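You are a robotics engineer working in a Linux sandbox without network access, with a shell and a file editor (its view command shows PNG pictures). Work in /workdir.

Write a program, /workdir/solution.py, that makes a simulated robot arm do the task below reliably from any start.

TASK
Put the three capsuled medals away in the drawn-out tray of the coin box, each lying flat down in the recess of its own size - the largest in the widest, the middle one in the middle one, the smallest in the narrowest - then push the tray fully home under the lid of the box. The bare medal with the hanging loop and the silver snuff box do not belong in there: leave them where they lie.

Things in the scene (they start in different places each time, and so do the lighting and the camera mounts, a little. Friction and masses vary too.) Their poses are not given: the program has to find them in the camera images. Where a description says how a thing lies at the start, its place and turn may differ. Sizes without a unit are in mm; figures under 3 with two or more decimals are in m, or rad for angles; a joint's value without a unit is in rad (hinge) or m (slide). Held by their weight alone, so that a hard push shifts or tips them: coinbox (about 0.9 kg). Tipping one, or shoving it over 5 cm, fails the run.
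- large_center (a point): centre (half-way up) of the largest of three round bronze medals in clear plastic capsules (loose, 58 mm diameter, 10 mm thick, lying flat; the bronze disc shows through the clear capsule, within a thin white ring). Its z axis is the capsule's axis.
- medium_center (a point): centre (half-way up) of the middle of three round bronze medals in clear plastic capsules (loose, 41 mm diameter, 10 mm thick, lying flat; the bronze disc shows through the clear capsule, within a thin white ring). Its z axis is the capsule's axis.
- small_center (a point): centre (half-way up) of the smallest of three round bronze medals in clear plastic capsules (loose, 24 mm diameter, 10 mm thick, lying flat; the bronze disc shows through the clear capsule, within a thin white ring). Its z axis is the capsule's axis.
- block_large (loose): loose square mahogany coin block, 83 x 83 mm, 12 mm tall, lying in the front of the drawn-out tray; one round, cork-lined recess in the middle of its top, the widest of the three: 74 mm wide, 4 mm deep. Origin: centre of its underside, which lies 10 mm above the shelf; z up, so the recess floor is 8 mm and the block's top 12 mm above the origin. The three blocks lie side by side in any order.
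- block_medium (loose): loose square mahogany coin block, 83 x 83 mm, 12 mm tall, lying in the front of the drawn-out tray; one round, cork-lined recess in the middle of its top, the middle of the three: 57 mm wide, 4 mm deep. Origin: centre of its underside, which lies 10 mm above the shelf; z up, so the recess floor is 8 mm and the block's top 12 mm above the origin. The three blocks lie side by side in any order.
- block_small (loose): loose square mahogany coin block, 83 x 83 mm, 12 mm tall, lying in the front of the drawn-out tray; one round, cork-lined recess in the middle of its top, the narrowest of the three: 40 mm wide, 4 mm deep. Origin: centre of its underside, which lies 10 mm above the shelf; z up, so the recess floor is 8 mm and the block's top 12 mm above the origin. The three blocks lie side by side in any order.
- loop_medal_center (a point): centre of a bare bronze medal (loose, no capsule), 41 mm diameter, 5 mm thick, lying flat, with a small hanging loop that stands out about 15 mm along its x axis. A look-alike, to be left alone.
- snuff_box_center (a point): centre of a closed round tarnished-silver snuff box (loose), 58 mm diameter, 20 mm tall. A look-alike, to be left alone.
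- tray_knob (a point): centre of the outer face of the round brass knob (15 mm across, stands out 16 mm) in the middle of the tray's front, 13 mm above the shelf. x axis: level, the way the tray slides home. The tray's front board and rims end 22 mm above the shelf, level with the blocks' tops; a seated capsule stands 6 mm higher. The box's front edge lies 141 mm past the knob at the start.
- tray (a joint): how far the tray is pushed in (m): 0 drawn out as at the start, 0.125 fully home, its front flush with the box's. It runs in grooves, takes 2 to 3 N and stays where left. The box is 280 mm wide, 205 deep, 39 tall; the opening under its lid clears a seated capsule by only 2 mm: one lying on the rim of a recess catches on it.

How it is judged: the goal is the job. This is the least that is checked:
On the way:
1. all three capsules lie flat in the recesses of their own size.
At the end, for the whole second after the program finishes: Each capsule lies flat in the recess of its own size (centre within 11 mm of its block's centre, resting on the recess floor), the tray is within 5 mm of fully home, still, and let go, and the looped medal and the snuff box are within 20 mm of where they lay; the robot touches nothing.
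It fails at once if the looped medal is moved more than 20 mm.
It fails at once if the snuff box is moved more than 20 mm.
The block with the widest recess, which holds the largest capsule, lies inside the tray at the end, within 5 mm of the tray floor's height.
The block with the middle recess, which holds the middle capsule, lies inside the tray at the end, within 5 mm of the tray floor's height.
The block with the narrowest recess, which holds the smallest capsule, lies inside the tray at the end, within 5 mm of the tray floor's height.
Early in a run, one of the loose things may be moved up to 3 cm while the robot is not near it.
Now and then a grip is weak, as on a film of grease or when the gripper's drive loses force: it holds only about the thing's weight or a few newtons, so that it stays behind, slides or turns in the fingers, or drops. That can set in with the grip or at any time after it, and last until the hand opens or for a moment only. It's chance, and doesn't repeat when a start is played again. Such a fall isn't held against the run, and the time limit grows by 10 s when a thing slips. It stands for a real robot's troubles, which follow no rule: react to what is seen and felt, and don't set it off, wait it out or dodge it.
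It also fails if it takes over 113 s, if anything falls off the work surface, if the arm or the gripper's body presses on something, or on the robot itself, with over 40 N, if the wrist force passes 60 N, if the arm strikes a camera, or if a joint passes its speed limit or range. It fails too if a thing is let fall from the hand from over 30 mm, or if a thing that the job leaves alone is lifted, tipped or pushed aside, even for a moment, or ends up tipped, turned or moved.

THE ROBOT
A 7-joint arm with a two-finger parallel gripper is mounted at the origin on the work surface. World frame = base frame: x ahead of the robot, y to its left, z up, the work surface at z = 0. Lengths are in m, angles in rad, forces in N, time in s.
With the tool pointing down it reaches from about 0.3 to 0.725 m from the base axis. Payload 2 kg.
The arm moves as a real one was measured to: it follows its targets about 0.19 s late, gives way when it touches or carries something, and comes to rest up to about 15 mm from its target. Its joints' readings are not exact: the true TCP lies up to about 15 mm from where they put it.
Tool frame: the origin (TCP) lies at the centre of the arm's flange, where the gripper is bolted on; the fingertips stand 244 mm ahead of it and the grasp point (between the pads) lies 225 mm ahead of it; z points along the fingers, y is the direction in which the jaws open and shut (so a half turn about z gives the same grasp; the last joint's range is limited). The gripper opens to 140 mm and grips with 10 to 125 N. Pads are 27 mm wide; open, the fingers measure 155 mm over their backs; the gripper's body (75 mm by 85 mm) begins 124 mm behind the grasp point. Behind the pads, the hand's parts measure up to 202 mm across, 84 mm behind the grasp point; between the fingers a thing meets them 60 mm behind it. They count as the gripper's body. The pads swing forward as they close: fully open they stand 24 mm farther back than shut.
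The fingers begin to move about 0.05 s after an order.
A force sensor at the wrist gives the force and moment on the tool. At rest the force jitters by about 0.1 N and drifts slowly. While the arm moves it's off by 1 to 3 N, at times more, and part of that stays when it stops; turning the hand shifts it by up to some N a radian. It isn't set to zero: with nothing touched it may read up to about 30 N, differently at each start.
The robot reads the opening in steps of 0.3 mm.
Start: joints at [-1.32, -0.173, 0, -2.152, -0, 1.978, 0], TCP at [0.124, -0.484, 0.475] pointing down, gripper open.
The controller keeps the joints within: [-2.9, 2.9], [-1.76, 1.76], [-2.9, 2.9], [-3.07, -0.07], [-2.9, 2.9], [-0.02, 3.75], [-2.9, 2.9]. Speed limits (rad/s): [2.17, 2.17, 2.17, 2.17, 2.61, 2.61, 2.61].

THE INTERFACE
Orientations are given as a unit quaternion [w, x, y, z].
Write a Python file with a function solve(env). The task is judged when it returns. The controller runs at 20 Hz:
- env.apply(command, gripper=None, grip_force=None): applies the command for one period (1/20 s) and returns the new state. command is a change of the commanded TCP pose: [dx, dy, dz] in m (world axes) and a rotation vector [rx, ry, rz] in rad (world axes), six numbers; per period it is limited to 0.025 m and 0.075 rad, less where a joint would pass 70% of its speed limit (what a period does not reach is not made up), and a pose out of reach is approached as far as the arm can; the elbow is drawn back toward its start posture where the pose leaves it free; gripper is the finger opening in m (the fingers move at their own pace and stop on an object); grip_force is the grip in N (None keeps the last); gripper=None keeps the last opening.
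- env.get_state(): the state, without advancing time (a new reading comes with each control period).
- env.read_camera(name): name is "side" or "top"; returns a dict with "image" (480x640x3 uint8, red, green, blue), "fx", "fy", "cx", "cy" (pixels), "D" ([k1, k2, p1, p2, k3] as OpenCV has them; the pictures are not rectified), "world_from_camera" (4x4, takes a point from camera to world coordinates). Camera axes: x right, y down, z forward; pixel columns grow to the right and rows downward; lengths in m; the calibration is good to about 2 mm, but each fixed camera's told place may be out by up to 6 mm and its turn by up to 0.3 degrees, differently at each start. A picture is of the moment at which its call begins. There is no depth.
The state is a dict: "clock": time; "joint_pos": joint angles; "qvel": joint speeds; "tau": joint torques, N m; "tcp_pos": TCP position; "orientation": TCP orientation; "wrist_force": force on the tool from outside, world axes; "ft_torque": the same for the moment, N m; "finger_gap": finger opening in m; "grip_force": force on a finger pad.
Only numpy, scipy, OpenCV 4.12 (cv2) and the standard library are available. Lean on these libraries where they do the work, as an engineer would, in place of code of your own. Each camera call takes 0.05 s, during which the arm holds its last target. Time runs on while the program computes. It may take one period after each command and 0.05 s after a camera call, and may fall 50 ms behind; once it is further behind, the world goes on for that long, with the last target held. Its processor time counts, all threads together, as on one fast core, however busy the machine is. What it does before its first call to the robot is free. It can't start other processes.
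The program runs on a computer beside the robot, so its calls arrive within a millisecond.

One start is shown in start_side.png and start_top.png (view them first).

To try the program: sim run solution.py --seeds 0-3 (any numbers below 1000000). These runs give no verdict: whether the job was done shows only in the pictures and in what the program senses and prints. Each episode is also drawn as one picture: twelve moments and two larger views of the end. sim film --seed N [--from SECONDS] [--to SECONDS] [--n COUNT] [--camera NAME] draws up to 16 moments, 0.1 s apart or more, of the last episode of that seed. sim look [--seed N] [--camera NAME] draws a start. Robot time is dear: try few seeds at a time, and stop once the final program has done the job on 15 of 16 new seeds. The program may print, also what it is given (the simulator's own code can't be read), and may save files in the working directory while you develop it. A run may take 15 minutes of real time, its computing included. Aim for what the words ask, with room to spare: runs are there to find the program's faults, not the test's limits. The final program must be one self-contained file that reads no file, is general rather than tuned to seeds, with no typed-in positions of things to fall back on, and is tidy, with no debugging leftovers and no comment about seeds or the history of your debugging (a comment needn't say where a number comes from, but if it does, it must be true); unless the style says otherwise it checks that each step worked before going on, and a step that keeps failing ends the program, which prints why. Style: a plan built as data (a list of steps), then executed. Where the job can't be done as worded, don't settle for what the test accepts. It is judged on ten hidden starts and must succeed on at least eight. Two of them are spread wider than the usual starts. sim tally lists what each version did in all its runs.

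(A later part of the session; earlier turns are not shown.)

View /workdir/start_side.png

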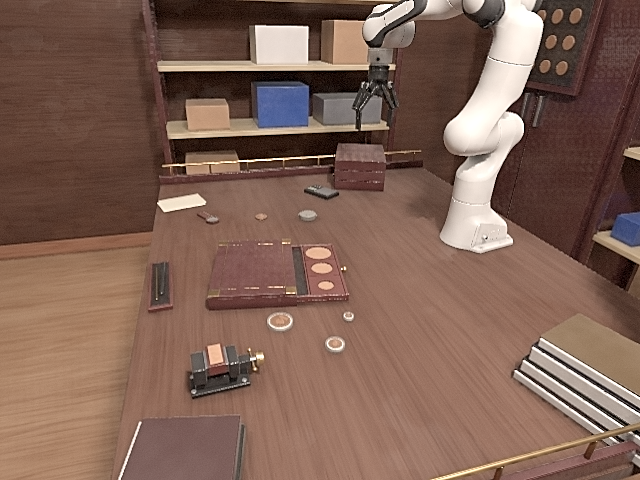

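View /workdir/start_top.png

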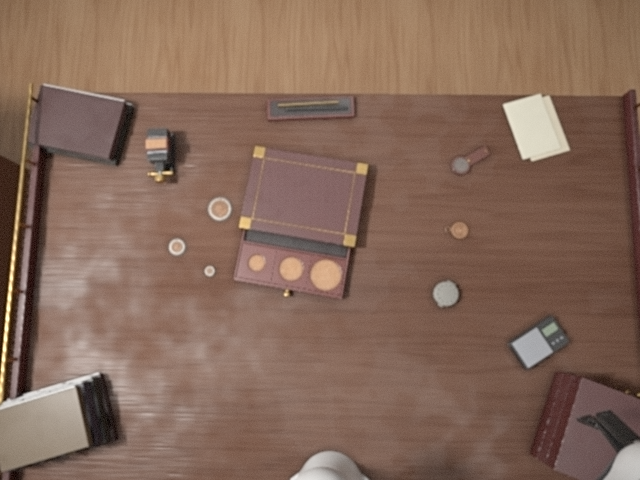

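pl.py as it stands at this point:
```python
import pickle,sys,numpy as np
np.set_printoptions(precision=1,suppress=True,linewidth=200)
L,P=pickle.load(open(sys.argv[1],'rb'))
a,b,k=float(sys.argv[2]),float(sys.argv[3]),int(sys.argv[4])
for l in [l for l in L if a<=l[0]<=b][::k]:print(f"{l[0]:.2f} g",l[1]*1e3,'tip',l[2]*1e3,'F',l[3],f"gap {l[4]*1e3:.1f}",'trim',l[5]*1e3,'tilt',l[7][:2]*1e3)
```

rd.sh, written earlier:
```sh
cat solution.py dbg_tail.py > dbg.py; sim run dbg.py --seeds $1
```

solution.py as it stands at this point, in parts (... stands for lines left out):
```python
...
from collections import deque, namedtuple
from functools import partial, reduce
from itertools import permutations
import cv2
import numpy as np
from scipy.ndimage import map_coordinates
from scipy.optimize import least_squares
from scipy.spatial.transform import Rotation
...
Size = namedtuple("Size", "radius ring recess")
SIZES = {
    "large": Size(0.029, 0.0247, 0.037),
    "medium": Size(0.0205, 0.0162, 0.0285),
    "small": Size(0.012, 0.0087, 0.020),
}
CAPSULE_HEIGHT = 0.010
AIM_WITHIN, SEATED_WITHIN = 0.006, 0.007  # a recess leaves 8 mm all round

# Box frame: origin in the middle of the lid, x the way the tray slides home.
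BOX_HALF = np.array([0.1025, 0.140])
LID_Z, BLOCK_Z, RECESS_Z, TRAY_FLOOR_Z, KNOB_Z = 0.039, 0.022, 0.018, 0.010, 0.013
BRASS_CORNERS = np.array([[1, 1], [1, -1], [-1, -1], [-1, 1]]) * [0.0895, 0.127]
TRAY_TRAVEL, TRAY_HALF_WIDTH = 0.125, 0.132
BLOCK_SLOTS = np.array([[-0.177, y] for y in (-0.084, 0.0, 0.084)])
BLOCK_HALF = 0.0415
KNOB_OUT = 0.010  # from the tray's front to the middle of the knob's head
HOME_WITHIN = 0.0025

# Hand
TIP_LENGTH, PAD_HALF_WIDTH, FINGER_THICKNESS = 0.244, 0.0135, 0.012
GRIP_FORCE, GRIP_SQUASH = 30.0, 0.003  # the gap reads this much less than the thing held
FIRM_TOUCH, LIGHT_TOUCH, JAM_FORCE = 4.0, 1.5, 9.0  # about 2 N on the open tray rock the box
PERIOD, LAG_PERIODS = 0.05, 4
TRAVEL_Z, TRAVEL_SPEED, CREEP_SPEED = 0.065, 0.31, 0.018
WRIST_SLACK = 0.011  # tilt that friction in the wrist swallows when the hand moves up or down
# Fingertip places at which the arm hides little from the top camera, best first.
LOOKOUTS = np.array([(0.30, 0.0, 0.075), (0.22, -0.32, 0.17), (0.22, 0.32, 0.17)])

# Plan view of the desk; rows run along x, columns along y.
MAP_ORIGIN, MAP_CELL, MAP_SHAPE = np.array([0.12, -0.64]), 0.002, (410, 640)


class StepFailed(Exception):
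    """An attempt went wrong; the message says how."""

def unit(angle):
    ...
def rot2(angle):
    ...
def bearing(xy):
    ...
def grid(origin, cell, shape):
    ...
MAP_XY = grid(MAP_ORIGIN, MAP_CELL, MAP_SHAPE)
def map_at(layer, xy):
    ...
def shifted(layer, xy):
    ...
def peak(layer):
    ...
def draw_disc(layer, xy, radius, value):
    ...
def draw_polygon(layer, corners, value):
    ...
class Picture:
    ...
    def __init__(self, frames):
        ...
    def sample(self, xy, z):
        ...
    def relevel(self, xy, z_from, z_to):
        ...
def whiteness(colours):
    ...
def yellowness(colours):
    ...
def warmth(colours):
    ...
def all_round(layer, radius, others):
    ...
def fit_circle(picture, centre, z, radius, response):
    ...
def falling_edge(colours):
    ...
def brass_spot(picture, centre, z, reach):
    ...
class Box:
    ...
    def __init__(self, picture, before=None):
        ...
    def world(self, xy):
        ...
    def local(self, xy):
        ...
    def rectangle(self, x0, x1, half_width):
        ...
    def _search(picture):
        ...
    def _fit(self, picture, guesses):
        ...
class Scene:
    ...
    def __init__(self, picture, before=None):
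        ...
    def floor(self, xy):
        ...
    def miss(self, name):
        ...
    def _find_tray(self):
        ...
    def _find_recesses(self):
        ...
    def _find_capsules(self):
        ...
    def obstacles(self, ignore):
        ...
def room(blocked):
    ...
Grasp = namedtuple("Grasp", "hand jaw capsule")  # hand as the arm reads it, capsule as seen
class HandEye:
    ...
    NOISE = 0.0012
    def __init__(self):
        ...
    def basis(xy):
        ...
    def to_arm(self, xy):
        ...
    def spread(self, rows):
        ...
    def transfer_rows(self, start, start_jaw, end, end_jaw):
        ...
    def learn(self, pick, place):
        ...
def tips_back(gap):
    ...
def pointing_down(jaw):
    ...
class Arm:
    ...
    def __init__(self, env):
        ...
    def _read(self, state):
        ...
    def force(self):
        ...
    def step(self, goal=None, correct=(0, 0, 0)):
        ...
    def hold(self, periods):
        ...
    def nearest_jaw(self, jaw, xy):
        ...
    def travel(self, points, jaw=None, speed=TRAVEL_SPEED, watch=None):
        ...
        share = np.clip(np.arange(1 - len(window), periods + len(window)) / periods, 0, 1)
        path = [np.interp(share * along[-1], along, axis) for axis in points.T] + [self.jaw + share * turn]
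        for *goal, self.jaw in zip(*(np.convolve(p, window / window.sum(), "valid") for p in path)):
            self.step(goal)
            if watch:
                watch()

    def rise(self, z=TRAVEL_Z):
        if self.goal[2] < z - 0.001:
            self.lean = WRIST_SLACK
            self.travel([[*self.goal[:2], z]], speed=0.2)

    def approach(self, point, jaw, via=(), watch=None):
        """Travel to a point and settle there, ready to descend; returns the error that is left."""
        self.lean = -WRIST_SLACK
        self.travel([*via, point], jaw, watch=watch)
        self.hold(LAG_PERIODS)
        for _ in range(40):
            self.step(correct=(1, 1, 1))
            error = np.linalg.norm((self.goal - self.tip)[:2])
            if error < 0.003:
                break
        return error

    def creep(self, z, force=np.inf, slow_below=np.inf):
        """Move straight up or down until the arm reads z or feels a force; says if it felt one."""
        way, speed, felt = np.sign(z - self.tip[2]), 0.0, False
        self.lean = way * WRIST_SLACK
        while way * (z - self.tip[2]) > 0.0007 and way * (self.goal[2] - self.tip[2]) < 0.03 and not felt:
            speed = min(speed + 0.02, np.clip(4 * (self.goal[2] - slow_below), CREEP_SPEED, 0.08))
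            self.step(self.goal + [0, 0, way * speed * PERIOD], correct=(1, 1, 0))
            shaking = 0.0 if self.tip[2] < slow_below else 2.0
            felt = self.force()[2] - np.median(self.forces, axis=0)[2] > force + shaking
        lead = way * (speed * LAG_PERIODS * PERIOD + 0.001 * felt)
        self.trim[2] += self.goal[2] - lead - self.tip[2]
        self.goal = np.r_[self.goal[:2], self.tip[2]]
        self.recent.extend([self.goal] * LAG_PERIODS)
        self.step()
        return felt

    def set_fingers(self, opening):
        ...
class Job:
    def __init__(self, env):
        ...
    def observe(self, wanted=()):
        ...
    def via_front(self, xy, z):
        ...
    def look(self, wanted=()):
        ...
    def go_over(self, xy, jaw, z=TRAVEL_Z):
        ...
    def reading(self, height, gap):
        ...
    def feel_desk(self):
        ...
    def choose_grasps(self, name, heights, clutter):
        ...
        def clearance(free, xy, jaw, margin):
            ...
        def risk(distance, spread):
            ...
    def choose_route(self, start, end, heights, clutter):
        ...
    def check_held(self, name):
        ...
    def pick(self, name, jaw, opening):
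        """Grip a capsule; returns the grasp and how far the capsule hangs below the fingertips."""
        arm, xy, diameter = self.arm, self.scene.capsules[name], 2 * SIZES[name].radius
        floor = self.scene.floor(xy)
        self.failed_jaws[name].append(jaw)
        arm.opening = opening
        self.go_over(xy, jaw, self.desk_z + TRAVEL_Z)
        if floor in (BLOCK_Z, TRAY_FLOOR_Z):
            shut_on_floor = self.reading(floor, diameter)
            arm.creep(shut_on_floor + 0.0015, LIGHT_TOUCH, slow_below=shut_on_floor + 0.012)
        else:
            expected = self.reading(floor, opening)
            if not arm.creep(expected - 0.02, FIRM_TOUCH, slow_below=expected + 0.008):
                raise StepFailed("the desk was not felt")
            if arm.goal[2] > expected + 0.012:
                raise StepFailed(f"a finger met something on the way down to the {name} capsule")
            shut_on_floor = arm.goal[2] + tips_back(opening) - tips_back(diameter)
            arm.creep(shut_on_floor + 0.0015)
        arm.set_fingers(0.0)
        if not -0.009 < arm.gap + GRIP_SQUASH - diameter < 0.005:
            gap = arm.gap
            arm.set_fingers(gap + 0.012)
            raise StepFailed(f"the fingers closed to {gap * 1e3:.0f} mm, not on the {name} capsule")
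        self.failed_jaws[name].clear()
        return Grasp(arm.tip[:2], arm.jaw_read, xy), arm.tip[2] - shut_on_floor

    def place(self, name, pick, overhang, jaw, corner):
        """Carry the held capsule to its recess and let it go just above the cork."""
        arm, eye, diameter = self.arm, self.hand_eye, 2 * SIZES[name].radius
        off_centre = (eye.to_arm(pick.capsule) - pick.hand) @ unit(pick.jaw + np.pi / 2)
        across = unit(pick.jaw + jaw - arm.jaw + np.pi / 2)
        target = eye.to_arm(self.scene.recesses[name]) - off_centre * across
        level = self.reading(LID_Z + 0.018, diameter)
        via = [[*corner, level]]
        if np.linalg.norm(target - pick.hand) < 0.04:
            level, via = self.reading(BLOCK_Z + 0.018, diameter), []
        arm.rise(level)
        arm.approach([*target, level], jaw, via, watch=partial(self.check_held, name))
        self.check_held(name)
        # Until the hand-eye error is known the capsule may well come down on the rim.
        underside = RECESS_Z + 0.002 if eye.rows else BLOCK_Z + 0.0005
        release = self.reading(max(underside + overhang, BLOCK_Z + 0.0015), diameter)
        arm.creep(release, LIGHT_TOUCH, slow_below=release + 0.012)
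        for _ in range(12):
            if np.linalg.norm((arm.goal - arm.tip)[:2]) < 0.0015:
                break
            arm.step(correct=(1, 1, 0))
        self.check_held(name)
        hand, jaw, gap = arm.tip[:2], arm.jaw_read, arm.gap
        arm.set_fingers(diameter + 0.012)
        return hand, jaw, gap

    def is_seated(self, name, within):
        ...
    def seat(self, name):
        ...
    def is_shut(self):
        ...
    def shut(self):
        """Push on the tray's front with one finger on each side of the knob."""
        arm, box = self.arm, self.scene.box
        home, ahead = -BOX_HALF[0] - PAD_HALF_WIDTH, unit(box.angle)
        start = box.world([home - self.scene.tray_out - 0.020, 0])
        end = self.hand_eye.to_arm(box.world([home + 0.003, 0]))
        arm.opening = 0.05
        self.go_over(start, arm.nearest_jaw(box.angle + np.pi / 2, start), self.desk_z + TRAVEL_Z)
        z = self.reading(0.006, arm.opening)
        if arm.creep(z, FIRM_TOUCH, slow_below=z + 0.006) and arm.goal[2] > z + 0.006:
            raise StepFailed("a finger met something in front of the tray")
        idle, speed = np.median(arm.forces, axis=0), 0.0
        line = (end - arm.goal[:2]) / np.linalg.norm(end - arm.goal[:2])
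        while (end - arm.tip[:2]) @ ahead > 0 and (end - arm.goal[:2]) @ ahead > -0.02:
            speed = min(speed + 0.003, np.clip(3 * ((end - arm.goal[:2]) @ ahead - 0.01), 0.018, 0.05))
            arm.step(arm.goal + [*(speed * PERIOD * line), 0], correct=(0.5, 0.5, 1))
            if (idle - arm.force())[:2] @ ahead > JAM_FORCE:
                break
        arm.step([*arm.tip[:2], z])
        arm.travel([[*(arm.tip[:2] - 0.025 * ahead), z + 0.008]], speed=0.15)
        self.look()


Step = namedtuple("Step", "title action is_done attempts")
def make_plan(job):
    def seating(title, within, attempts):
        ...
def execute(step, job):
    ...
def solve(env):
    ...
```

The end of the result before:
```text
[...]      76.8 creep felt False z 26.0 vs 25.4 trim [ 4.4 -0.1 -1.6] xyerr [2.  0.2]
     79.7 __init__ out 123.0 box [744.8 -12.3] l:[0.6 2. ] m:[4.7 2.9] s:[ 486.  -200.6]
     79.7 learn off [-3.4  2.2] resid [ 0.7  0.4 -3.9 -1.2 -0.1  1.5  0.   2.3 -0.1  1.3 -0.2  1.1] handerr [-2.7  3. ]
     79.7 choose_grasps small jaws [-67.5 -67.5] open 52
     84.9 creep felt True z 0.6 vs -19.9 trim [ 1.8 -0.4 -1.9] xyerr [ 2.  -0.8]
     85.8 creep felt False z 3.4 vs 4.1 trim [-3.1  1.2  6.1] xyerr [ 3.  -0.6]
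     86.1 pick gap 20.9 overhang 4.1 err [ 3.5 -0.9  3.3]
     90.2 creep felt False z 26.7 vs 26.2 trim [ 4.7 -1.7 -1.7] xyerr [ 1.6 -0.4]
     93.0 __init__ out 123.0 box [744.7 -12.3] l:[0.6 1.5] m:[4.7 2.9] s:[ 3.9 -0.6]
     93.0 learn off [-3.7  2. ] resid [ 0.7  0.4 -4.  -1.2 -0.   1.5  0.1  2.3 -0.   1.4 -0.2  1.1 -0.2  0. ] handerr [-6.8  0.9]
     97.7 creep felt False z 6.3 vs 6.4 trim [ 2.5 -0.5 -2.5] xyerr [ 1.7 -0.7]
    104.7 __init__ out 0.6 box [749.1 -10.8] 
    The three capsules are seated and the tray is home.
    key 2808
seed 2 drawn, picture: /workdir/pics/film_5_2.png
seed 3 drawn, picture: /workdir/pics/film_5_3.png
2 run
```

```bash
cd /workdir; python3 pl.py d/r_2808.pkl 38 43.5 2; python3 pl.py d/r_2808.pkl 84.7 86.4 1; python3 - <<'E'
import pickle,numpy as np,cv2,solution as S
np.set_printoptions(precision=1,suppress=True)
L,P=pickle.load(open('d/r_2808.pkl','rb'))
out=[]
for p in P[1:7]:
    pic=S.Picture([p]);sc=S.Scene(pic);r=sc.recesses['large'];c=sc.capsules['large'];print(r*1e3,c*1e3)
    if not out:o=r-.06
    im=np.uint8(np.clip(np.exp(pic.sample(S.grid(o,.0002,(600,600)),.021))-10,0,255))[...,::-1].copy()
    for x,R in((r,.037),(c,.029)):cv2.circle(im,tuple(int(v) for v in ((x-o)/.0002)[::-1]),int(R/.0002),(0,255,0),1)
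    out.append(im)
cv2.imwrite('m0.png',np.vstack([np.hstack(out[:3]),np.hstack(out[3:])]))
E
```

View /workdir/m0.png

```text
38.04 g [567.5  54.6  19.6] tip [568.9  54.7  30.2] F [ 5.7 -0.3  0.8] gap 79.9 trim [5.7 1.  4.8] tilt [ 0.6 -4. ]
38.14 g [567.5  54.6  17.8] tip [569.1  54.7  28.2] F [ 5.4 -0.3 -0.3] gap 79.9 trim [5.3 0.9 4.8] tilt [ 0.4 -3.9]
38.24 g [567.5  54.6  16. ] tip [569.2  54.8  26.4] F [ 5.3 -0.8  0.4] gap 79.9 trim [4.9 0.9 4.8] tilt [ 0.1 -3.7]
38.34 g [567.5  54.6  14.2] tip [569.3  54.9  24.7] F [ 5.2 -0.4  0. ] gap 79.9 trim [4.4 0.8 4.8] tilt [-0.  -3.5]
38.44 g [567.5  54.6  12.4] tip [569.4  54.9  23.2] F [ 5.3 -0.5  0.2] gap 79.9 trim [3.9 0.7 4.8] tilt [-0.1 -3.3]
38.54 g [567.5  54.6  23.2] tip [569.5  55.   21.6] F [ 5.9 -1.   0.4] gap 79.9 trim [ 3.9  0.7 -2.4] tilt [-0.2 -3.1]
38.64 g [567.5  54.6  23.2] tip [570.3  54.8  21.5] F [5.3 0.6 5.2] gap 57.8 trim [ 3.9  0.7 -2.4] tilt [ 1.6 -2.8]
38.74 g [567.5  54.6  23.2] tip [571.4  54.8  22.4] F [ 4.5 -0.7  2.7] gap 55.3 trim [ 3.9  0.7 -2.4] tilt [ 3.5 -2.2]
38.84 g [567.5  54.6  23.2] tip [571.4  54.8  22.4] F [ 5.  -0.9  2.2] gap 55.3 trim [ 3.9  0.7 -2.4] tilt [ 3.6 -2. ]
38.94 g [567.5  54.6  26.6] tip [571.4  54.8  22.4] F [ 4.8 -0.8  2.2] gap 55.3 trim [ 3.9  0.7 -2.4] tilt [ 3.5 -1.7]
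39.04 g [567.5  54.6  36.1] tip [571.5  54.8  22.4] F [ 4.7 -1.1  2.2] gap 55.3 trim [ 3.9  0.7 -2.4] tilt [ 3.5 -1.4]
39.14 g [567.5  54.6  39.4] tip [571.8  55.   23.4] F [ 6.2 -0.8 -0.9] gap 55.3 trim [ 3.9  0.7 -2.4] tilt [ 2.3 -1.2]
39.24 g [567.4  54.3  39.4] tip [572.8  55.6  25.8] F [ 6.  -0.3 -0.9] gap 55.3 trim [ 3.9  0.7 -2.4] tilt [ 2.3 -0.7]
39.34 g [566.3  52.7  39.4] tip [574.7  56.1  28.4] F [ 6.5  0.2 -0.5] gap 55.3 trim [ 3.9  0.7 -2.4] tilt [7.3 0.2]
39.44 g [565.8  51.8  39.4] tip [575.6  55.9  30.2] F [ 6.  -0.5 -0.6] gap 55.3 trim [ 3.9  0.7 -2.4] tilt [10.3  0.7]
39.54 g [565.8  51.8  39.4] tip [576.1  54.9  30.9] F [ 5.6 -0.2 -0.7] gap 55.3 trim [ 3.9  0.7 -2.4] tilt [11.5  0.9]
39.64 g [565.8  51.8  39.4] tip [576.2  53.9  31. ] F [ 5.4  0.  -0.5] gap 55.3 trim [ 3.9  0.7 -2.4] tilt [11.6  1. ]
39.74 g [565.8  51.8  39.4] tip [576.3  53.5  30.9] F [ 5.5 -0.6 -0.4] gap 55.3 trim [ 1.7  0.2 -0.1] tilt [11.6  1.2]
39.84 g [565.8  51.8  39.4] tip [576.4  53.5  31.2] F [ 5.2 -0.4 -0.9] gap 55.3 trim [-0.6 -0.3  2.1] tilt [12.1  1.5]
39.94 g [565.8  51.8  39.4] tip [576.9  53.6  32.5] F [ 5.5 -0.4 -0.8] gap 55.3 trim [-2.8 -0.8  4.3] tilt [14.   1.9]
40.04 g [565.8  51.8  39.4] tip [576.8  53.5  34.3] F [ 5.3 -0.7 -0.7] gap 55.3 trim [-5.1 -1.3  6.1] tilt [16.3  2.5]
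40.14 g [565.8  51.8  39.4] tip [575.7  53.2  36.5] F [ 5.8 -0.7 -1. ] gap 55.3 trim [-7.3 -1.8  7.4] tilt [18.3  3. ]
40.24 g [565.8  51.8  39.4] tip [573.9  52.8  38.4] F [ 5.4  0.3 -1.1] gap 55.3 trim [-9.5 -2.1  8.1] tilt [19.4  3.5]
40.34 g [565.8  51.8  39.4] tip [571.6  52.4  39.9] F [ 5.6 -0.4 -0.9] gap 55.3 trim [-11.7  -2.4   8.3] tilt [19.6  3.9]
40.44 g [565.8  51.8  39.4] tip [569.   52.1  40.8] F [ 5.9 -0.6 -1.2] gap 55.3 trim [-13.1  -2.6   8.1] tilt [18.8  4.2]
40.54 g [565.8  51.8  38.5] tip [566.3  51.9  41.1] F [ 5.1 -0.6 -0.5] gap 55.3 trim [-13.8  -2.6   7.9] tilt [17.2  4.4]
40.64 g [565.8  51.8  36.7] tip [564.1  51.7  41. ] F [ 5.2 -0.2 -0.6] gap 55.3 trim [-13.8  -2.7   7.9] tilt [15.4  4.5]
40.74 g [565.8  51.8  34.9] tip [562.3  51.7  40.2] F [ 4.8 -0.2 -0.5] gap 55.3 trim [-13.2  -2.6   7.9] tilt [12.9  4.4]
40.84 g [565.8  51.8  33.1] tip [560.9  51.6  39.2] F [ 5.6  0.2 -0.1] gap 55.3 trim [-12.2  -2.6   7.9] tilt [10.5  4.4]
40.94 g [565.8  51.8  31.3] tip [560.1  51.5  38.6] F [ 5.8  0.  -0.7] gap 55.3 trim [-10.7  -2.5   7.9] tilt [9.  4.4]
41.04 g [565.8  51.8  29.5] tip [559.8  51.4  38.4] F [ 5.5 -0.6 -0.8] gap 55.3 trim [-9.1 -2.4  7.9] tilt [8.5 4.4]
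41.14 g [565.8  51.8  27.7] tip [559.7  51.4  38.3] F [ 5.5 -0.3 -0.3] gap 55.3 trim [-7.4 -2.3  7.9] tilt [8.4 4.5]
41.24 g [565.8  51.8  25.9] tip [559.4  51.3  37.7] F [ 5.7 -0.4 -0.2] gap 55.3 trim [-5.7 -2.2  7.9] tilt [7.3 4.5]
41.34 g [565.8  51.8  24.1] tip [558.7  51.2  36.3] F [ 5.8 -1.1 -0.4] gap 55.3 trim [-3.9 -2.1  7.9] tilt [4.8 4.4]
41.44 g [565.8  51.8  22.3] tip [557.6  51.   34.3] F [ 5.1 -1.2 -1. ] gap 55.3 trim [-1.8 -1.9  7.9] tilt [1.3 4.1]
41.54 g [565.8  51.8  20.5] tip [557.2  51.   32.3] F [ 5.   0.2 -1.2] gap 55.3 trim [ 0.4 -1.7  7.9] tilt [-1.7  3.8]
41.64 g [565.8  51.8  18.7] tip [558.2  51.1  30.6] F [ 5.1 -0.4 -0.6] gap 55.3 trim [ 2.6 -1.5  7.9] tilt [-2.6  3.7]
41.74 g [565.8  51.8  16.9] tip [560.1  51.3  29.1] F [ 5.  -0.8 -1. ] gap 55.3 trim [ 4.6 -1.3  7.9] tilt [-2.6  3.6]
41.84 g [565.8  51.8  15.1] tip [562.3  51.4  27.4] F [ 5.5 -1.1 -0.7] gap 55.3 trim [ 6.1 -1.2  7.9] tilt [-2.4  3.5]
41.94 g [565.8  51.8  13.3] tip [564.3  51.6  25.6] F [ 5.6 -0.3 -0.2] gap 55.3 trim [ 6.9 -1.1  7.9] tilt [-2.4  3.4]
42.04 g [565.8  51.8  11.5] tip [565.9  51.7  23.6] F [ 5.6 -0.8 -0.4] gap 55.3 trim [ 7.1 -1.   7.9] tilt [-2.5  3.4]
42.14 g [565.8  51.8  23.6] tip [566.8  51.7  22.2] F [ 4.1 -0.7  1.6] gap 55.3 trim [ 7.1 -1.  -0.6] tilt [-2.8  3.3]
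42.24 g [565.8  51.8  23.6] tip [568.1  52.   22.8] F [ 5.6 -0.4  0. ] gap 69.8 trim [ 7.1 -1.  -0.6] tilt [-0.9  3.6]
42.34 g [565.8  51.8  23.6] tip [569.7  52.1  23.9] F [ 5.5 -0.2  0.1] gap 70.2 trim [ 7.1 -1.  -0.6] tilt [1.8 3.9]
42.44 g [565.8  51.8  24.3] tip [570.4  52.2  24.4] F [ 5.8 -0.2  0.3] gap 70.2 trim [ 7.1 -1.  -0.6] tilt [3.  4.1]
42.54 g [565.8  51.8  32.6] tip [570.5  52.3  24.4] F [ 5.5 -0.2  0.1] gap 70.2 trim [ 7.1 -1.  -0.6] tilt [3.1 4.2]
42.64 g [565.8  51.8  48.4] tip [571.3  52.4  25.3] F [4.9 0.1 0. ] gap 70.2 trim [ 7.1 -1.  -0.6] tilt [3.9 4.4]
42.74 g [565.8  51.8  61.5] tip [572.7  52.7  29.7] F [ 5.8 -0.1 -1. ] gap 70.2 trim [ 7.1 -1.  -0.6] tilt [0.7 4.4]
42.84 g [565.8  51.8  65. ] tip [574.6  53.1  40. ] F [ 6.1 -1.1 -1.1] gap 70.2 trim [ 7.1 -1.  -0.6] tilt [-1.6  4.7]
42.94 g [565.5  51.7  65. ] tip [576.7  53.4  52.1] F [5.5 0.8 1.2] gap 70.2 trim [ 7.1 -1.  -0.6] tilt [1.5 5.7]
43.04 g [560.9  50.8  65.2] tip [577.7  53.5  60. ] F [ 4.8 -0.7  0.3] gap 70.2 trim [ 7.1 -1.  -0.6] tilt [5.9 6.5]
43.14 g [546.2  48.   65.7] tip [577.5  53.3  62.9] F [6.5 0.  1.2] gap 70.2 trim [ 7.1 -1.  -0.6] tilt [6.7 6.8]
43.24 g [521.2  43.1  66.7] tip [573.   51.8  62. ] F [ 7.9 -0.9  1.1] gap 70.2 trim [ 7.1 -1.  -0.6] tilt [2.1 6.5]
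43.34 g [491.9  37.4  67.8] tip [558.3  48.7  59.3] F [ 6.5 -0.2  0.1] gap 70.2 trim [ 7.1 -1.  -0.6] tilt [-12.7   5.6]
43.44 g [462.4  31.6  68.9] tip [534.7  44.1  57.7] F [ 5.7 -1.8  0.3] gap 70.2 trim [ 7.1 -1.  -0.6] tilt [-29.9   4.6]
84.72 g [ 488.8 -202.9   -9. ] tip [ 490.6 -203.5    3.1] F [ 5.5 -1.1  0.4] gap 52.1 trim [ 2.6 -0.7  5.7] tilt [-3. -7.]
84.78 g [ 488.8 -202.9   -9.9] tip [ 490.6 -203.6    2.2] F [ 5.5 -0.5  0.2] gap 52.1 trim [ 2.3 -0.6  5.7] tilt [-3.  -6.9]
84.83 g [ 488.8 -202.9  -10.8] tip [ 490.7 -203.6    1.4] F [ 5.6 -0.6  0.8] gap 52.1 trim [ 2.1 -0.5  5.7] tilt [-3.1 -6.8]
84.88 g [ 488.8 -202.9  -11.7] tip [ 490.7 -203.6    0.6] F [ 2.9 -0.2 10.7] gap 52.1 trim [ 1.8 -0.4  5.7] tilt [-2.9 -6.8]
84.92 g [ 488.8 -202.9    0.6] tip [ 490.8 -203.7    0.6] F [3.3 1.  6.7] gap 52.1 trim [ 1.8 -0.4 -1.9] tilt [-2.6 -6.8]
84.97 g [ 488.8 -202.9    1.5] tip [ 490.8 -203.7    0.6] F [3.6 0.9 5.7] gap 52.1 trim [ 1.5 -0.3 -1.9] tilt [-2.5 -6.7]
85.03 g [ 488.8 -202.9    2.4] tip [ 490.8 -203.7    0.6] F [3.2 0.6 5.1] gap 52.1 trim [ 1.2 -0.2 -1.9] tilt [-2.5 -6.6]
85.08 g [ 488.8 -202.9    3.3] tip [ 490.8 -203.7    0.6] F [3.4 0.8 4.9] gap 52.1 trim [ 1.  -0.1 -1.9] tilt [-2.4 -6.5]
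85.12 g [ 488.8 -202.9    4.2] tip [ 490.8 -203.7    0.7] F [3.2 0.7 4.7] gap 52.1 trim [ 0.7  0.  -1.9] tilt [-2.3 -6.4]
85.17 g [ 488.8 -202.9    5.1] tip [ 490.8 -203.7    0.7] F [3.4 0.5 4.1] gap 52.1 trim [ 0.4  0.2 -1.9] tilt [-2.3 -6.2]
85.22 g [ 488.8 -202.9    6. ] tip [ 490.8 -203.7    0.7] F [3.6 0.3 3.8] gap 52.1 trim [ 0.1  0.3 -1.9] tilt [-2.3 -6.1]
85.28 g [ 488.8 -202.9    6.9] tip [ 490.8 -203.7    0.7] F [4.  0.6 2.9] gap 52.1 trim [-0.2  0.4 -1.9] tilt [-2.2 -6. ]
85.33 g [ 488.8 -202.9    7.8] tip [ 490.8 -203.7    0.7] F [4.2 0.4 2.3] gap 52.1 trim [-0.5  0.5 -1.9] tilt [-2.2 -5.9]
85.38 g [ 488.8 -202.9    8.7] tip [ 490.8 -203.6    0.8] F [4.6 0.1 1.8] gap 52.1 trim [-0.8  0.6 -1.9] tilt [-2.1 -5.8]
85.42 g [ 488.8 -202.9    9.6] tip [ 490.8 -203.6    0.8] F [ 5.1 -0.1  0.7] gap 52.1 trim [-1.1  0.7 -1.9] tilt [-2.1 -5.7]
85.47 g [ 488.8 -202.9   10.5] tip [ 490.9 -203.6    0.9] F [ 5.2 -0.1  0.5] gap 52.1 trim [-1.3  0.8 -1.9] tilt [-1.9 -5.6]
85.53 g [ 488.8 -202.9   11.4] tip [ 491.  -203.6    1. ] F [ 5.3 -0.1  0.8] gap 52.1 trim [-1.6  0.9 -1.9] tilt [-1.5 -5.6]
85.58 g [ 488.8 -202.9   12.3] tip [ 491.3 -203.5    1.4] F [5.5 0.1 0.2] gap 52.1 trim [-2.   1.  -1.9] tilt [-0.9 -5.7]
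85.62 g [ 488.8 -202.9   13.2] tip [ 491.6 -203.6    1.9] F [ 5.1 -0.3  0.8] gap 52.1 trim [-2.3  1.1 -1.9] tilt [ 0.  -5.9]
85.67 g [ 488.8 -202.9   14.1] tip [ 491.8 -203.6    2.6] F [ 5.8 -0.4 -0. ] gap 52.1 trim [-2.7  1.2 -1.9] tilt [ 0.6 -5.9]
85.72 g [ 488.8 -202.9   15. ] tip [ 491.8 -203.5    3.4] F [ 5.3 -0.4 -0.4] gap 52.1 trim [-3.1  1.2 -1.9] tilt [ 0.9 -5.8]
85.78 g [ 488.8 -202.9    3.4] tip [ 491.8 -203.5    4.3] F [ 5.8 -0.3  0.2] gap 52.1 trim [-3.1  1.2  6.1] tilt [ 1.  -5.7]
85.83 g [ 488.8 -202.9    3.4] tip [ 491.8 -203.5    5.2] F [5.6 0.2 0. ] gap 52.1 trim [-3.1  1.2  6.1] tilt [ 1.2 -5.6]
85.88 g [ 488.8 -202.9    3.4] tip [ 492.1 -203.6    5.9] F [ 5.9 -0.1  0.4] gap 42.0 trim [-3.1  1.2  6.1] tilt [ 2.1 -5.8]
85.92 g [ 488.8 -202.9    3.4] tip [ 492.2 -203.7    6.1] F [ 5.6 -0.   0.7] gap 29.7 trim [-3.1  1.2  6.1] tilt [ 2.5 -5.8]
85.97 g [ 488.8 -202.9    3.4] tip [ 492.2 -203.7    6.4] F [ 6.3 -0.3  1. ] gap 20.9 trim [-3.1  1.2  6.1] tilt [ 2.7 -5.8]
86.03 g [ 488.8 -202.9    3.4] tip [ 492.4 -203.8    6.7] F [5.7 0.  0.5] gap 20.9 trim [-3.1  1.2  6.1] tilt [ 3.2 -5.9]
86.08 g [ 488.8 -202.9    3.4] tip [ 492.3 -203.8    6.6] F [5.4 0.2 0.3] gap 20.9 trim [-3.1  1.2  6.1] tilt [ 3.1 -5.7]
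86.12 g [ 488.8 -202.9    3.4] tip [ 492.1 -203.7    6.5] F [5.5 0.1 0.1] gap 20.9 trim [-3.1  1.2  6.1] tilt [ 2.9 -5.5]
86.17 g [ 488.8 -202.9    4.1] tip [ 491.9 -203.6    6.4] F [ 5.6  0.3 -0. ] gap 20.9 trim [-3.1  1.2  6.1] tilt [ 2.6 -5.3]
86.22 g [ 488.8 -202.9    7.2] tip [ 491.8 -203.5    6.3] F [5.6 0.2 0.4] gap 20.9 trim [-3.1  1.2  6.1] tilt [ 2.5 -5.1]
86.28 g [ 488.8 -202.9   13.4] tip [ 491.8 -203.5    6.3] F [5.7 0.1 0.1] gap 20.9 trim [-3.1  1.2  6.1] tilt [ 2.5 -5. ]
86.33 g [ 488.8 -202.9   22. ] tip [ 491.7 -203.4    6.4] F [ 5.7  0.2 -0.3] gap 20.9 trim [-3.1  1.2  6.1] tilt [ 2.1 -4.8]
86.38 g [ 488.8 -202.9   31.3] tip [ 491.1 -203.1    7.2] F [ 6.4 -0.3 -1. ] gap 20.9 trim [-3.1  1.2  6.1] tilt [ 0.7 -4. ]
[559.4  56.8] [444.5 525.8]
[560.8  57.4] [552.5  57.2]
[560.   49.5] [564.2  54.2]
[563.9  57.7] [560.5  51.9]
[560.2  56.8] [566.1  59.7]
[562.2  55.2] [562.4  57.4]
```

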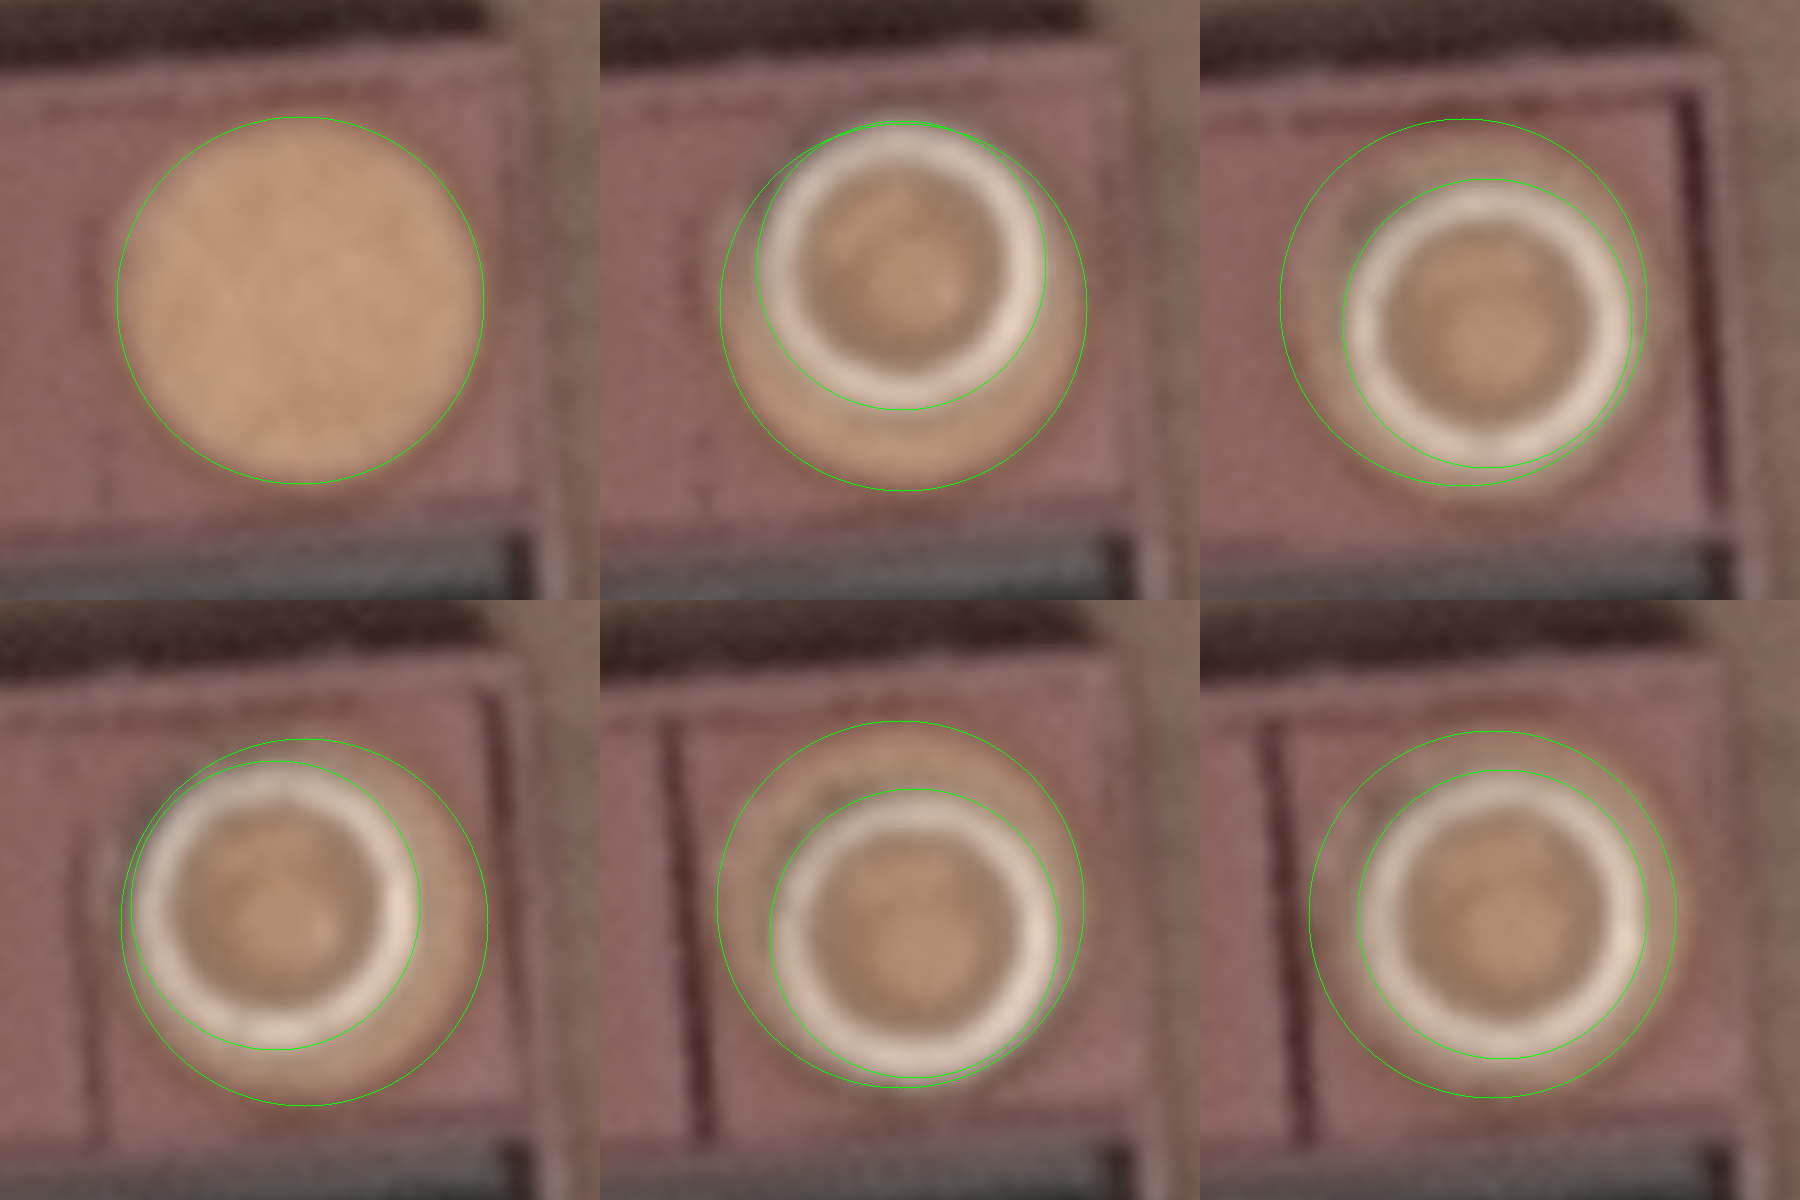

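```bash
cd /workdir; python3 - <<'E'
s=open('solution.py').read()
def rep(a,b):
    global s
    assert s.count(a)==1,a
    s=s.replace(a,b)
rep("0.006, 0.007  #","0.0065, 0.0072  #")
rep('''WRIST_SLACK = 0.011  # tilt that friction in the wrist swallows when the hand moves up or down
''','''WRIST_SLACK = 0.011  # tilt that friction in the wrist swallows when the hand moves up or down
LIFT_SLACK = 0.007  # height that friction swallows when the hand turns from down to up
COAST = 0.0018  # how far a creeping hand goes on after the order to stop
BLOCK_CLEARANCE = 0.0028  # fingertips that brush a loose block drag it along
''')
rep('''            self.lean = WRIST_SLACK
            self.travel''','''            self.head(+1)
            self.travel''')
rep('''    def rise(self''','''    def head(self, way):
        """Take up the friction for a move up (+1) or down (-1)."""
        if way > 0 > self.lean:
            self.trim[2] += LIFT_SLACK
        self.lean = way * WRIST_SLACK

    def rise(self''')
rep("        self.lean = -WRIST_SLACK\n","        self.head(-1)\n")
rep('''        self.lean = way * WRIST_SLACK
        while way * (z - self.tip[2]) > 0.0007 and way * (self.goal[2] - self.tip[2]) < 0.03 and not felt:
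            speed = min(speed + 0.02, np.clip(4 * (self.goal[2] - slow_below), CREEP_SPEED, 0.08))''','''        self.head(way)
        while way * (z - self.tip[2]) > COAST and way * (self.goal[2] - self.tip[2]) < 0.04 and not felt:
            speed = min(speed + 0.02, np.clip(2.5 * (self.tip[2] - slow_below), CREEP_SPEED, 0.08))''')
rep("< 2.3]","< 2.5]");rep("> 2.6:","> 2.5:")
rep('''            shut_on_floor = self.reading(floor, diameter)
            arm.creep(shut_on_floor + 0.0015, LIGHT_TOUCH, slow_below=shut_on_floor + 0.012)
''','''            level = self.reading(floor + BLOCK_CLEARANCE, diameter)
            arm.creep(level, LIGHT_TOUCH, slow_below=level + 0.010)
            underside = self.reading(min(floor, RECESS_Z), diameter)
''')
rep('''            shut_on_floor = arm.goal[2] + tips_back(opening) - tips_back(diameter)
            arm.creep(shut_on_floor + 0.0015)
''','''            underside = arm.goal[2] + tips_back(opening) - tips_back(diameter)
            arm.creep(underside + 0.0018)
''')
rep("arm.tip[2] - shut_on_floor","arm.tip[2] - underside")
rep('''        level = self.reading(LID_Z + 0.018, diameter)
        via = [[*corner, level]]
        if np.linalg.norm(target - pick.hand) < 0.04:
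            level, via = self.reading(BLOCK_Z + 0.018, diameter), []
''','''        level = max(self.reading(LID_Z + 0.018, diameter), arm.goal[2] + 0.015)
        via = [[*corner, level]] if np.linalg.norm(target - pick.hand) > 0.04 else []
''')
rep("BLOCK_Z + 0.0015), diameter)","BLOCK_Z + BLOCK_CLEARANCE), diameter)")
rep("slow_below=release + 0.012","slow_below=release + 0.010")
rep("home + 0.003","home + 0.002")
open('solution.py','w').write(s)
E
bash rd.sh 3-5
```

```text
seed 3: ran (66.13 s, 0.92 s of it while the program computed)
  peaks (forces smoothed over 0.04 s; joint_speed as a share of its limit): {'wrist_N': 8.38, 'joint_speed': 0.54}
  printed:
      0.0 __init__ out 125.1 box [744.5 -12.2] l:[464.5 525.2] m:[519.6 171.3] s:[ 486.  -200.6]
      4.8 creep felt True z 2.3 vs -30.0 trim [-1.9 -0.9 -2.5] xyerr [-0.8 -0.6]
      7.1 __init__ out 125.2 box [744.5 -12.2] l:[444.5 525.8] m:[519.6 171.3] s:[ 486.  -200.6]
      7.1 choose_grasps large jaws [-135. -225.] open 110
     11.9 creep felt True z -9.2 vs -31.1 trim [ 0.5  8.8 -3.8] xyerr [1.  1.5]
     12.8 creep felt False z 1.8 vs 3.1 trim [-6.  -1.3  4.8] xyerr [3.9 4.7]
     13.2 pick gap 55.3 overhang 3.1 err [1.3 1.3 2.6]
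     17.8 creep felt False z 26.0 vs 25.1 trim [7.3 2.8 0.5] xyerr [1.6 0.8]
     20.6 __init__ out 125.2 box [744.5 -12.2] l:[-7.7 -0.5] m:[519.6 171.3] s:[ 486.  -200.7]
     20.6 learn off [-4.6  2. ] resid [0.1 0.2] handerr [-7.8 -1.2]
     20.6 choose_grasps large jaws [-225. -225.] open 80
     24.5 creep felt False z 25.8 vs 24.2 trim [ 6.3  4.1 -2. ] xyerr [0.1 0.6]
     24.8 pick gap 55.0 overhang 6.6 err [ 2.4  0.5 -1.8]
     27.8 creep felt False z 27.5 vs 26.0 trim [7.2 4.1 0.2] xyerr [-0. -0.]
     30.0 __init__ out 125.1 box [744.5 -12.2] l:[4.8 2.8] m:[519.6 171.3] s:[ 486.  -200.7]
     30.0 learn off [-4.4  1.9] resid [ 0.2  0.2 -0.2 -1.4] handerr [-4.7  1.3]
     30.0 choose_grasps medium jaws [-210. -225.] open 63
     34.4 creep felt True z -0.3 vs -21.2 trim [ 5.7  2.9 -2.5] xyerr [1.6 0.2]
     34.8 creep felt False z 2.6 vs 3.9 trim [3.3 2.3 4.3] xyerr [5.3 1.7]
     35.1 pick gap 38.6 overhang 2.0 err [5.7 1.7 1.5]
     39.5 creep felt False z 26.8 vs 26.0 trim [ 7.4 -2.1 -1.3] xyerr [0.8 0.2]
     41.7 __init__ out 125.1 box [744.5 -12.2] l:[4.4 2.8] m:[4.5 2.5] s:[ 486.  -200.6]
     41.7 learn off [-2.9  2.8] resid [ 0.3  0.3 -0.2 -1.4 -0.1 -1.3] handerr [-4.   1.5]
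     41.7 choose_grasps small jaws [-232.5 -232.5] open 52
     46.0 creep felt True z 0.7 vs -19.9 trim [ 5.7 -2.1 -2.5] xyerr [ 1.6 -0.8]
     46.4 creep felt False z 2.8 vs 4.5 trim [ 4.  -1.3  4.2] xyerr [ 4.9 -1.5]
     46.7 pick gap 21.2 overhang 1.5 err [ 5.6 -1.5  1.4]
     51.1 creep felt False z 28.4 vs 26.9 trim [ 7.4 -1.1 -1.5] xyerr [ 0.9 -0.2]
     53.2 __init__ out 125.3 box [744.5 -12.2] l:[5.  2.7] m:[4.5 2.5] s:[1.7 2.8]
     53.2 learn off [-3.1  3.4] resid [-0.   0.4 -0.5 -1.4 -0.3 -1.4  0.9 -0.2] handerr [-7.1  1.4]
     57.7 creep felt False z 7.3 vs 6.3 trim [ 0.6  2.4 -1.3] xyerr [-1.3 -0.1]
     64.7 __init__ out -0.2 box [746.9 -11.2] 
    The three capsules are seated and the tray is home.
    key 2808
seed 4: ran (66.9 s, 0.9 s of it while the program computed)
  peaks (forces smoothed over 0.04 s; joint_speed as a share of its limit): {'wrist_N': 7.33, 'joint_speed': 0.5}
  printed:
      0.0 __init__ out 124.7 box [710.5 -21.3] l:[487.6 473. ] m:[ 398.1 -396.7] s:[397. 399.]
      5.0 creep felt True z 2.2 vs -30.0 trim [-1.7 -0.7 -2.5] xyerr [-0.6 -0.7]
      7.1 __init__ out 124.3 box [710.4 -21.2] l:[479.  488.9] m:[ 398.1 -396.6] s:[397. 399.]
      7.1 choose_grasps large jaws [ -45. -135.] open 110
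     11.9 creep felt True z -10.1 vs -31.2 trim [ 0.7  8.2 -4.6] xyerr [0.2 0.3]
     12.9 creep felt False z 1.1 vs 2.2 trim [-6.6 -1.2  4.6] xyerr [4.1 4.4]
     13.3 pick gap 55.6 overhang 3.5 err [1.6 1.4 2.8]
    seat the large capsule: the large capsule slipped from the fingers
     16.5 __init__ out 124.4 box [710.4 -21.2] l:[473.  492.8] m:[ 398.1 -396.7] s:[397. 399.]
     16.5 choose_grasps large jaws [ -45. -135.] open 110
     21.6 creep felt True z -9.4 vs -31.2 trim [ 1.1  4.9 -7.1] xyerr [1.8 0.9]
     22.7 creep felt False z 1.5 vs 2.9 trim [-6.3 -0.8  4.3] xyerr [4.  3.6]
     23.1 pick gap 55.6 overhang 2.8 err [2.3 1.7 2.5]
     28.0 creep felt False z 26.1 vs 24.7 trim [ 1.3  2.7 -1.2] xyerr [2.3 0.2]
     30.5 __init__ out 124.4 box [710.4 -21.2] l:[-4.9  1.5] m:[ 398.1 -396.7] s:[397. 399.]
     30.5 learn off [-4.6  0.1] resid [ 0.2 -0.4] handerr [-6.4  1.6]
     30.5 choose_grasps medium jaws [-187.5 -165. ] open 81
     34.8 creep felt True z -3.3 vs -24.3 trim [ 3.8 -2.5 -3.2] xyerr [-0.1  1.5]
     35.4 creep felt False z 2.1 vs 3.8 trim [ 0.5 -1.8  4.7] xyerr [ 4.7 -2.7]
     35.7 pick gap 38.6 overhang 1.6 err [ 5.1 -2.4  1.6]
     41.0 creep felt False z 27.2 vs 25.9 trim [ 7.1  1.2 -1.1] xyerr [0.6 0.1]
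     43.1 __init__ out 124.7 box [710.5 -21.2] l:[-5.1  1. ] m:[-4.4 -3. ] s:[397.  399.1]
     43.1 learn off [-9.3  3. ] resid [-0.2 -0.2  0.4  0.2] handerr [-8.6 -1. ]
     43.1 choose_grasps small jaws [-165.  -187.5] open 64
     47.9 creep felt True z -0.5 vs -21.5 trim [ 2.9  6.9 -2.7] xyerr [1.7 0.4]
     48.4 creep felt False z 3.1 vs 4.8 trim [-0.9  4.8  5.2] xyerr [4.7 3.7]
     48.7 pick gap 21.2 overhang 1.6 err [4.4 4.1 1.5]
     52.4 creep felt False z 28.3 vs 26.8 trim [ 5.8  4.3 -1.8] xyerr [0.3 0.9]
     54.6 __init__ out 124.6 box [710.5 -21.2] l:[-5.   1.2] m:[-4.  -2.8] s:[-4.2  3. ]
     54.6 learn off [-11.6   3.9] resid [ 0.4 -0.2 -0.8  0.3  0.9 -0.4] handerr [-12.9   0.9]
     58.4 creep felt False z 7.6 vs 6.2 trim [-0.5  2.5 -1.4] xyerr [-0.9 -0.4]
     65.5 __init__ out -1.2 box [713.3 -21.7] 
    The three capsules are seated and the tray is home.
    key 9405
seed 5: ran (65.41 s, 0.81 s of it while the program computed)
  peaks (forces smoothed over 0.04 s; joint_speed as a share of its limit): {'wrist_N': 8.23, 'joint_speed': 0.62}
  printed:
      0.0 __init__ out 125.8 box [689.6 -33.4] l:[ 600.1 -295.7] m:[377.9 320.8] s:[ 444.2 -243. ]
      6.1 creep felt True z 2.1 vs -30.0 trim [-2.3  1.3 -3.5] xyerr [ 0.4 -1.3]
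      8.3 __init__ out 125.8 box [689.6 -33.5] l:[ 600.1 -295.8] m:[396.8 306.9] s:[ 444.2 -243. ]
      8.3 choose_grasps large jaws [ -60. -150.] open 110
     12.7 creep felt True z -8.7 vs -31.2 trim [ 3.7 -5.8 -5.4] xyerr [ 1.  -0.5]
     13.8 creep felt False z 2.7 vs 3.6 trim [-6.8  0.1  4.6] xyerr [ 4.9 -2.5]
     14.2 pick gap 55.3 overhang 3.4 err [ 1.4 -0.8  2.5]
     18.6 creep felt False z 26.2 vs 25.2 trim [7.8 0.7 0.8] xyerr [ 1.6 -0.1]
     21.5 __init__ out 125.8 box [689.7 -33.5] l:[-5.9  4.8] m:[396.8 306.9] s:[ 444.2 -243. ]
     21.5 learn off [-7.5  4.2] resid [ 0.2 -0.3] handerr [-8.5  5.4]
     21.5 choose_grasps large jaws [-142.5 -142.5] open 80
     25.4 creep felt False z 25.9 vs 24.1 trim [ 5.5  3.7 -2.4] xyerr [-0.5  0.2]
     25.7 pick gap 55.0 overhang 6.9 err [ 1.9  0.3 -1.7]
     28.9 creep felt False z 27.3 vs 26.2 trim [7.4 4.4 0.5] xyerr [1.1 0.4]
     31.2 __init__ out 125.8 box [689.7 -33.5] l:[ 2.  -0.1] m:[396.8 306.9] s:[ 444.2 -243. ]
     31.2 learn off [-7.5  4.3] resid [ 0.3 -0.3 -0.   0.8] handerr [-7.6  4.5]
     31.2 choose_grasps medium jaws [-195. -180.] open 81
     35.8 creep felt True z -3.0 vs -24.3 trim [ 4.7  3.5 -4.3] xyerr [0.3 0.1]
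     36.6 creep felt False z 2.5 vs 4.1 trim [-1.   0.4  7.1] xyerr [3.8 1.7]
     37.0 pick gap 38.2 overhang 3.9 err [4.4 1.8 3.7]
     40.7 creep felt False z 27.1 vs 25.8 trim [ 5.4  4.  -1.3] xyerr [-1.1  0.2]
     42.7 __init__ out 125.7 box [689.6 -33.5] l:[ 1.8 -0.1] m:[-1.   0.9] s:[ 444.2 -243. ]
     42.7 learn off [-6.8  4.6] resid [ 0.2 -0.2 -0.   0.8 -0.  -0.3] handerr [-6.8  2.6]
     42.7 choose_grasps small jaws [-210.  -202.5] open 64
     47.1 creep felt True z -0.7 vs -21.5 trim [ 5.4 -1.6 -3.7] xyerr [ 1.  -0.5]
     47.7 creep felt False z 3.2 vs 4.6 trim [0.3 0.2 6.6] xyerr [ 4.4 -1.2]
     48.1 pick gap 21.2 overhang 3.3 err [ 4.7 -1.3  2.9]
     51.5 creep felt False z 28.4 vs 26.8 trim [ 4.5 -2.5 -1.2] xyerr [0.6 0. ]
     53.5 __init__ out 125.8 box [689.6 -33.5] l:[ 2.  -0.2] m:[-0.9  0.7] s:[-0.4 -0.3]
     53.5 learn off [-6.5  5.6] resid [ 0.2 -0.2 -0.   0.8 -0.3 -0.3  0.3  0.2] handerr [-7.5  3.9]
     57.3 creep felt False z 7.8 vs 6.2 trim [-0.4  1.6 -1.2] xyerr [-0.9 -0.1]
     64.0 __init__ out -0.9 box [690.  -34.1] 
    The three capsules are seated and the tray is home.
    key 8302
seed 3 drawn, picture: /workdir/pics/film_8_3.png
seed 4 drawn, picture: /workdir/pics/film_8_4.png
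seed 5 drawn, picture: /workdir/pics/film_8_5.png
3 run
```

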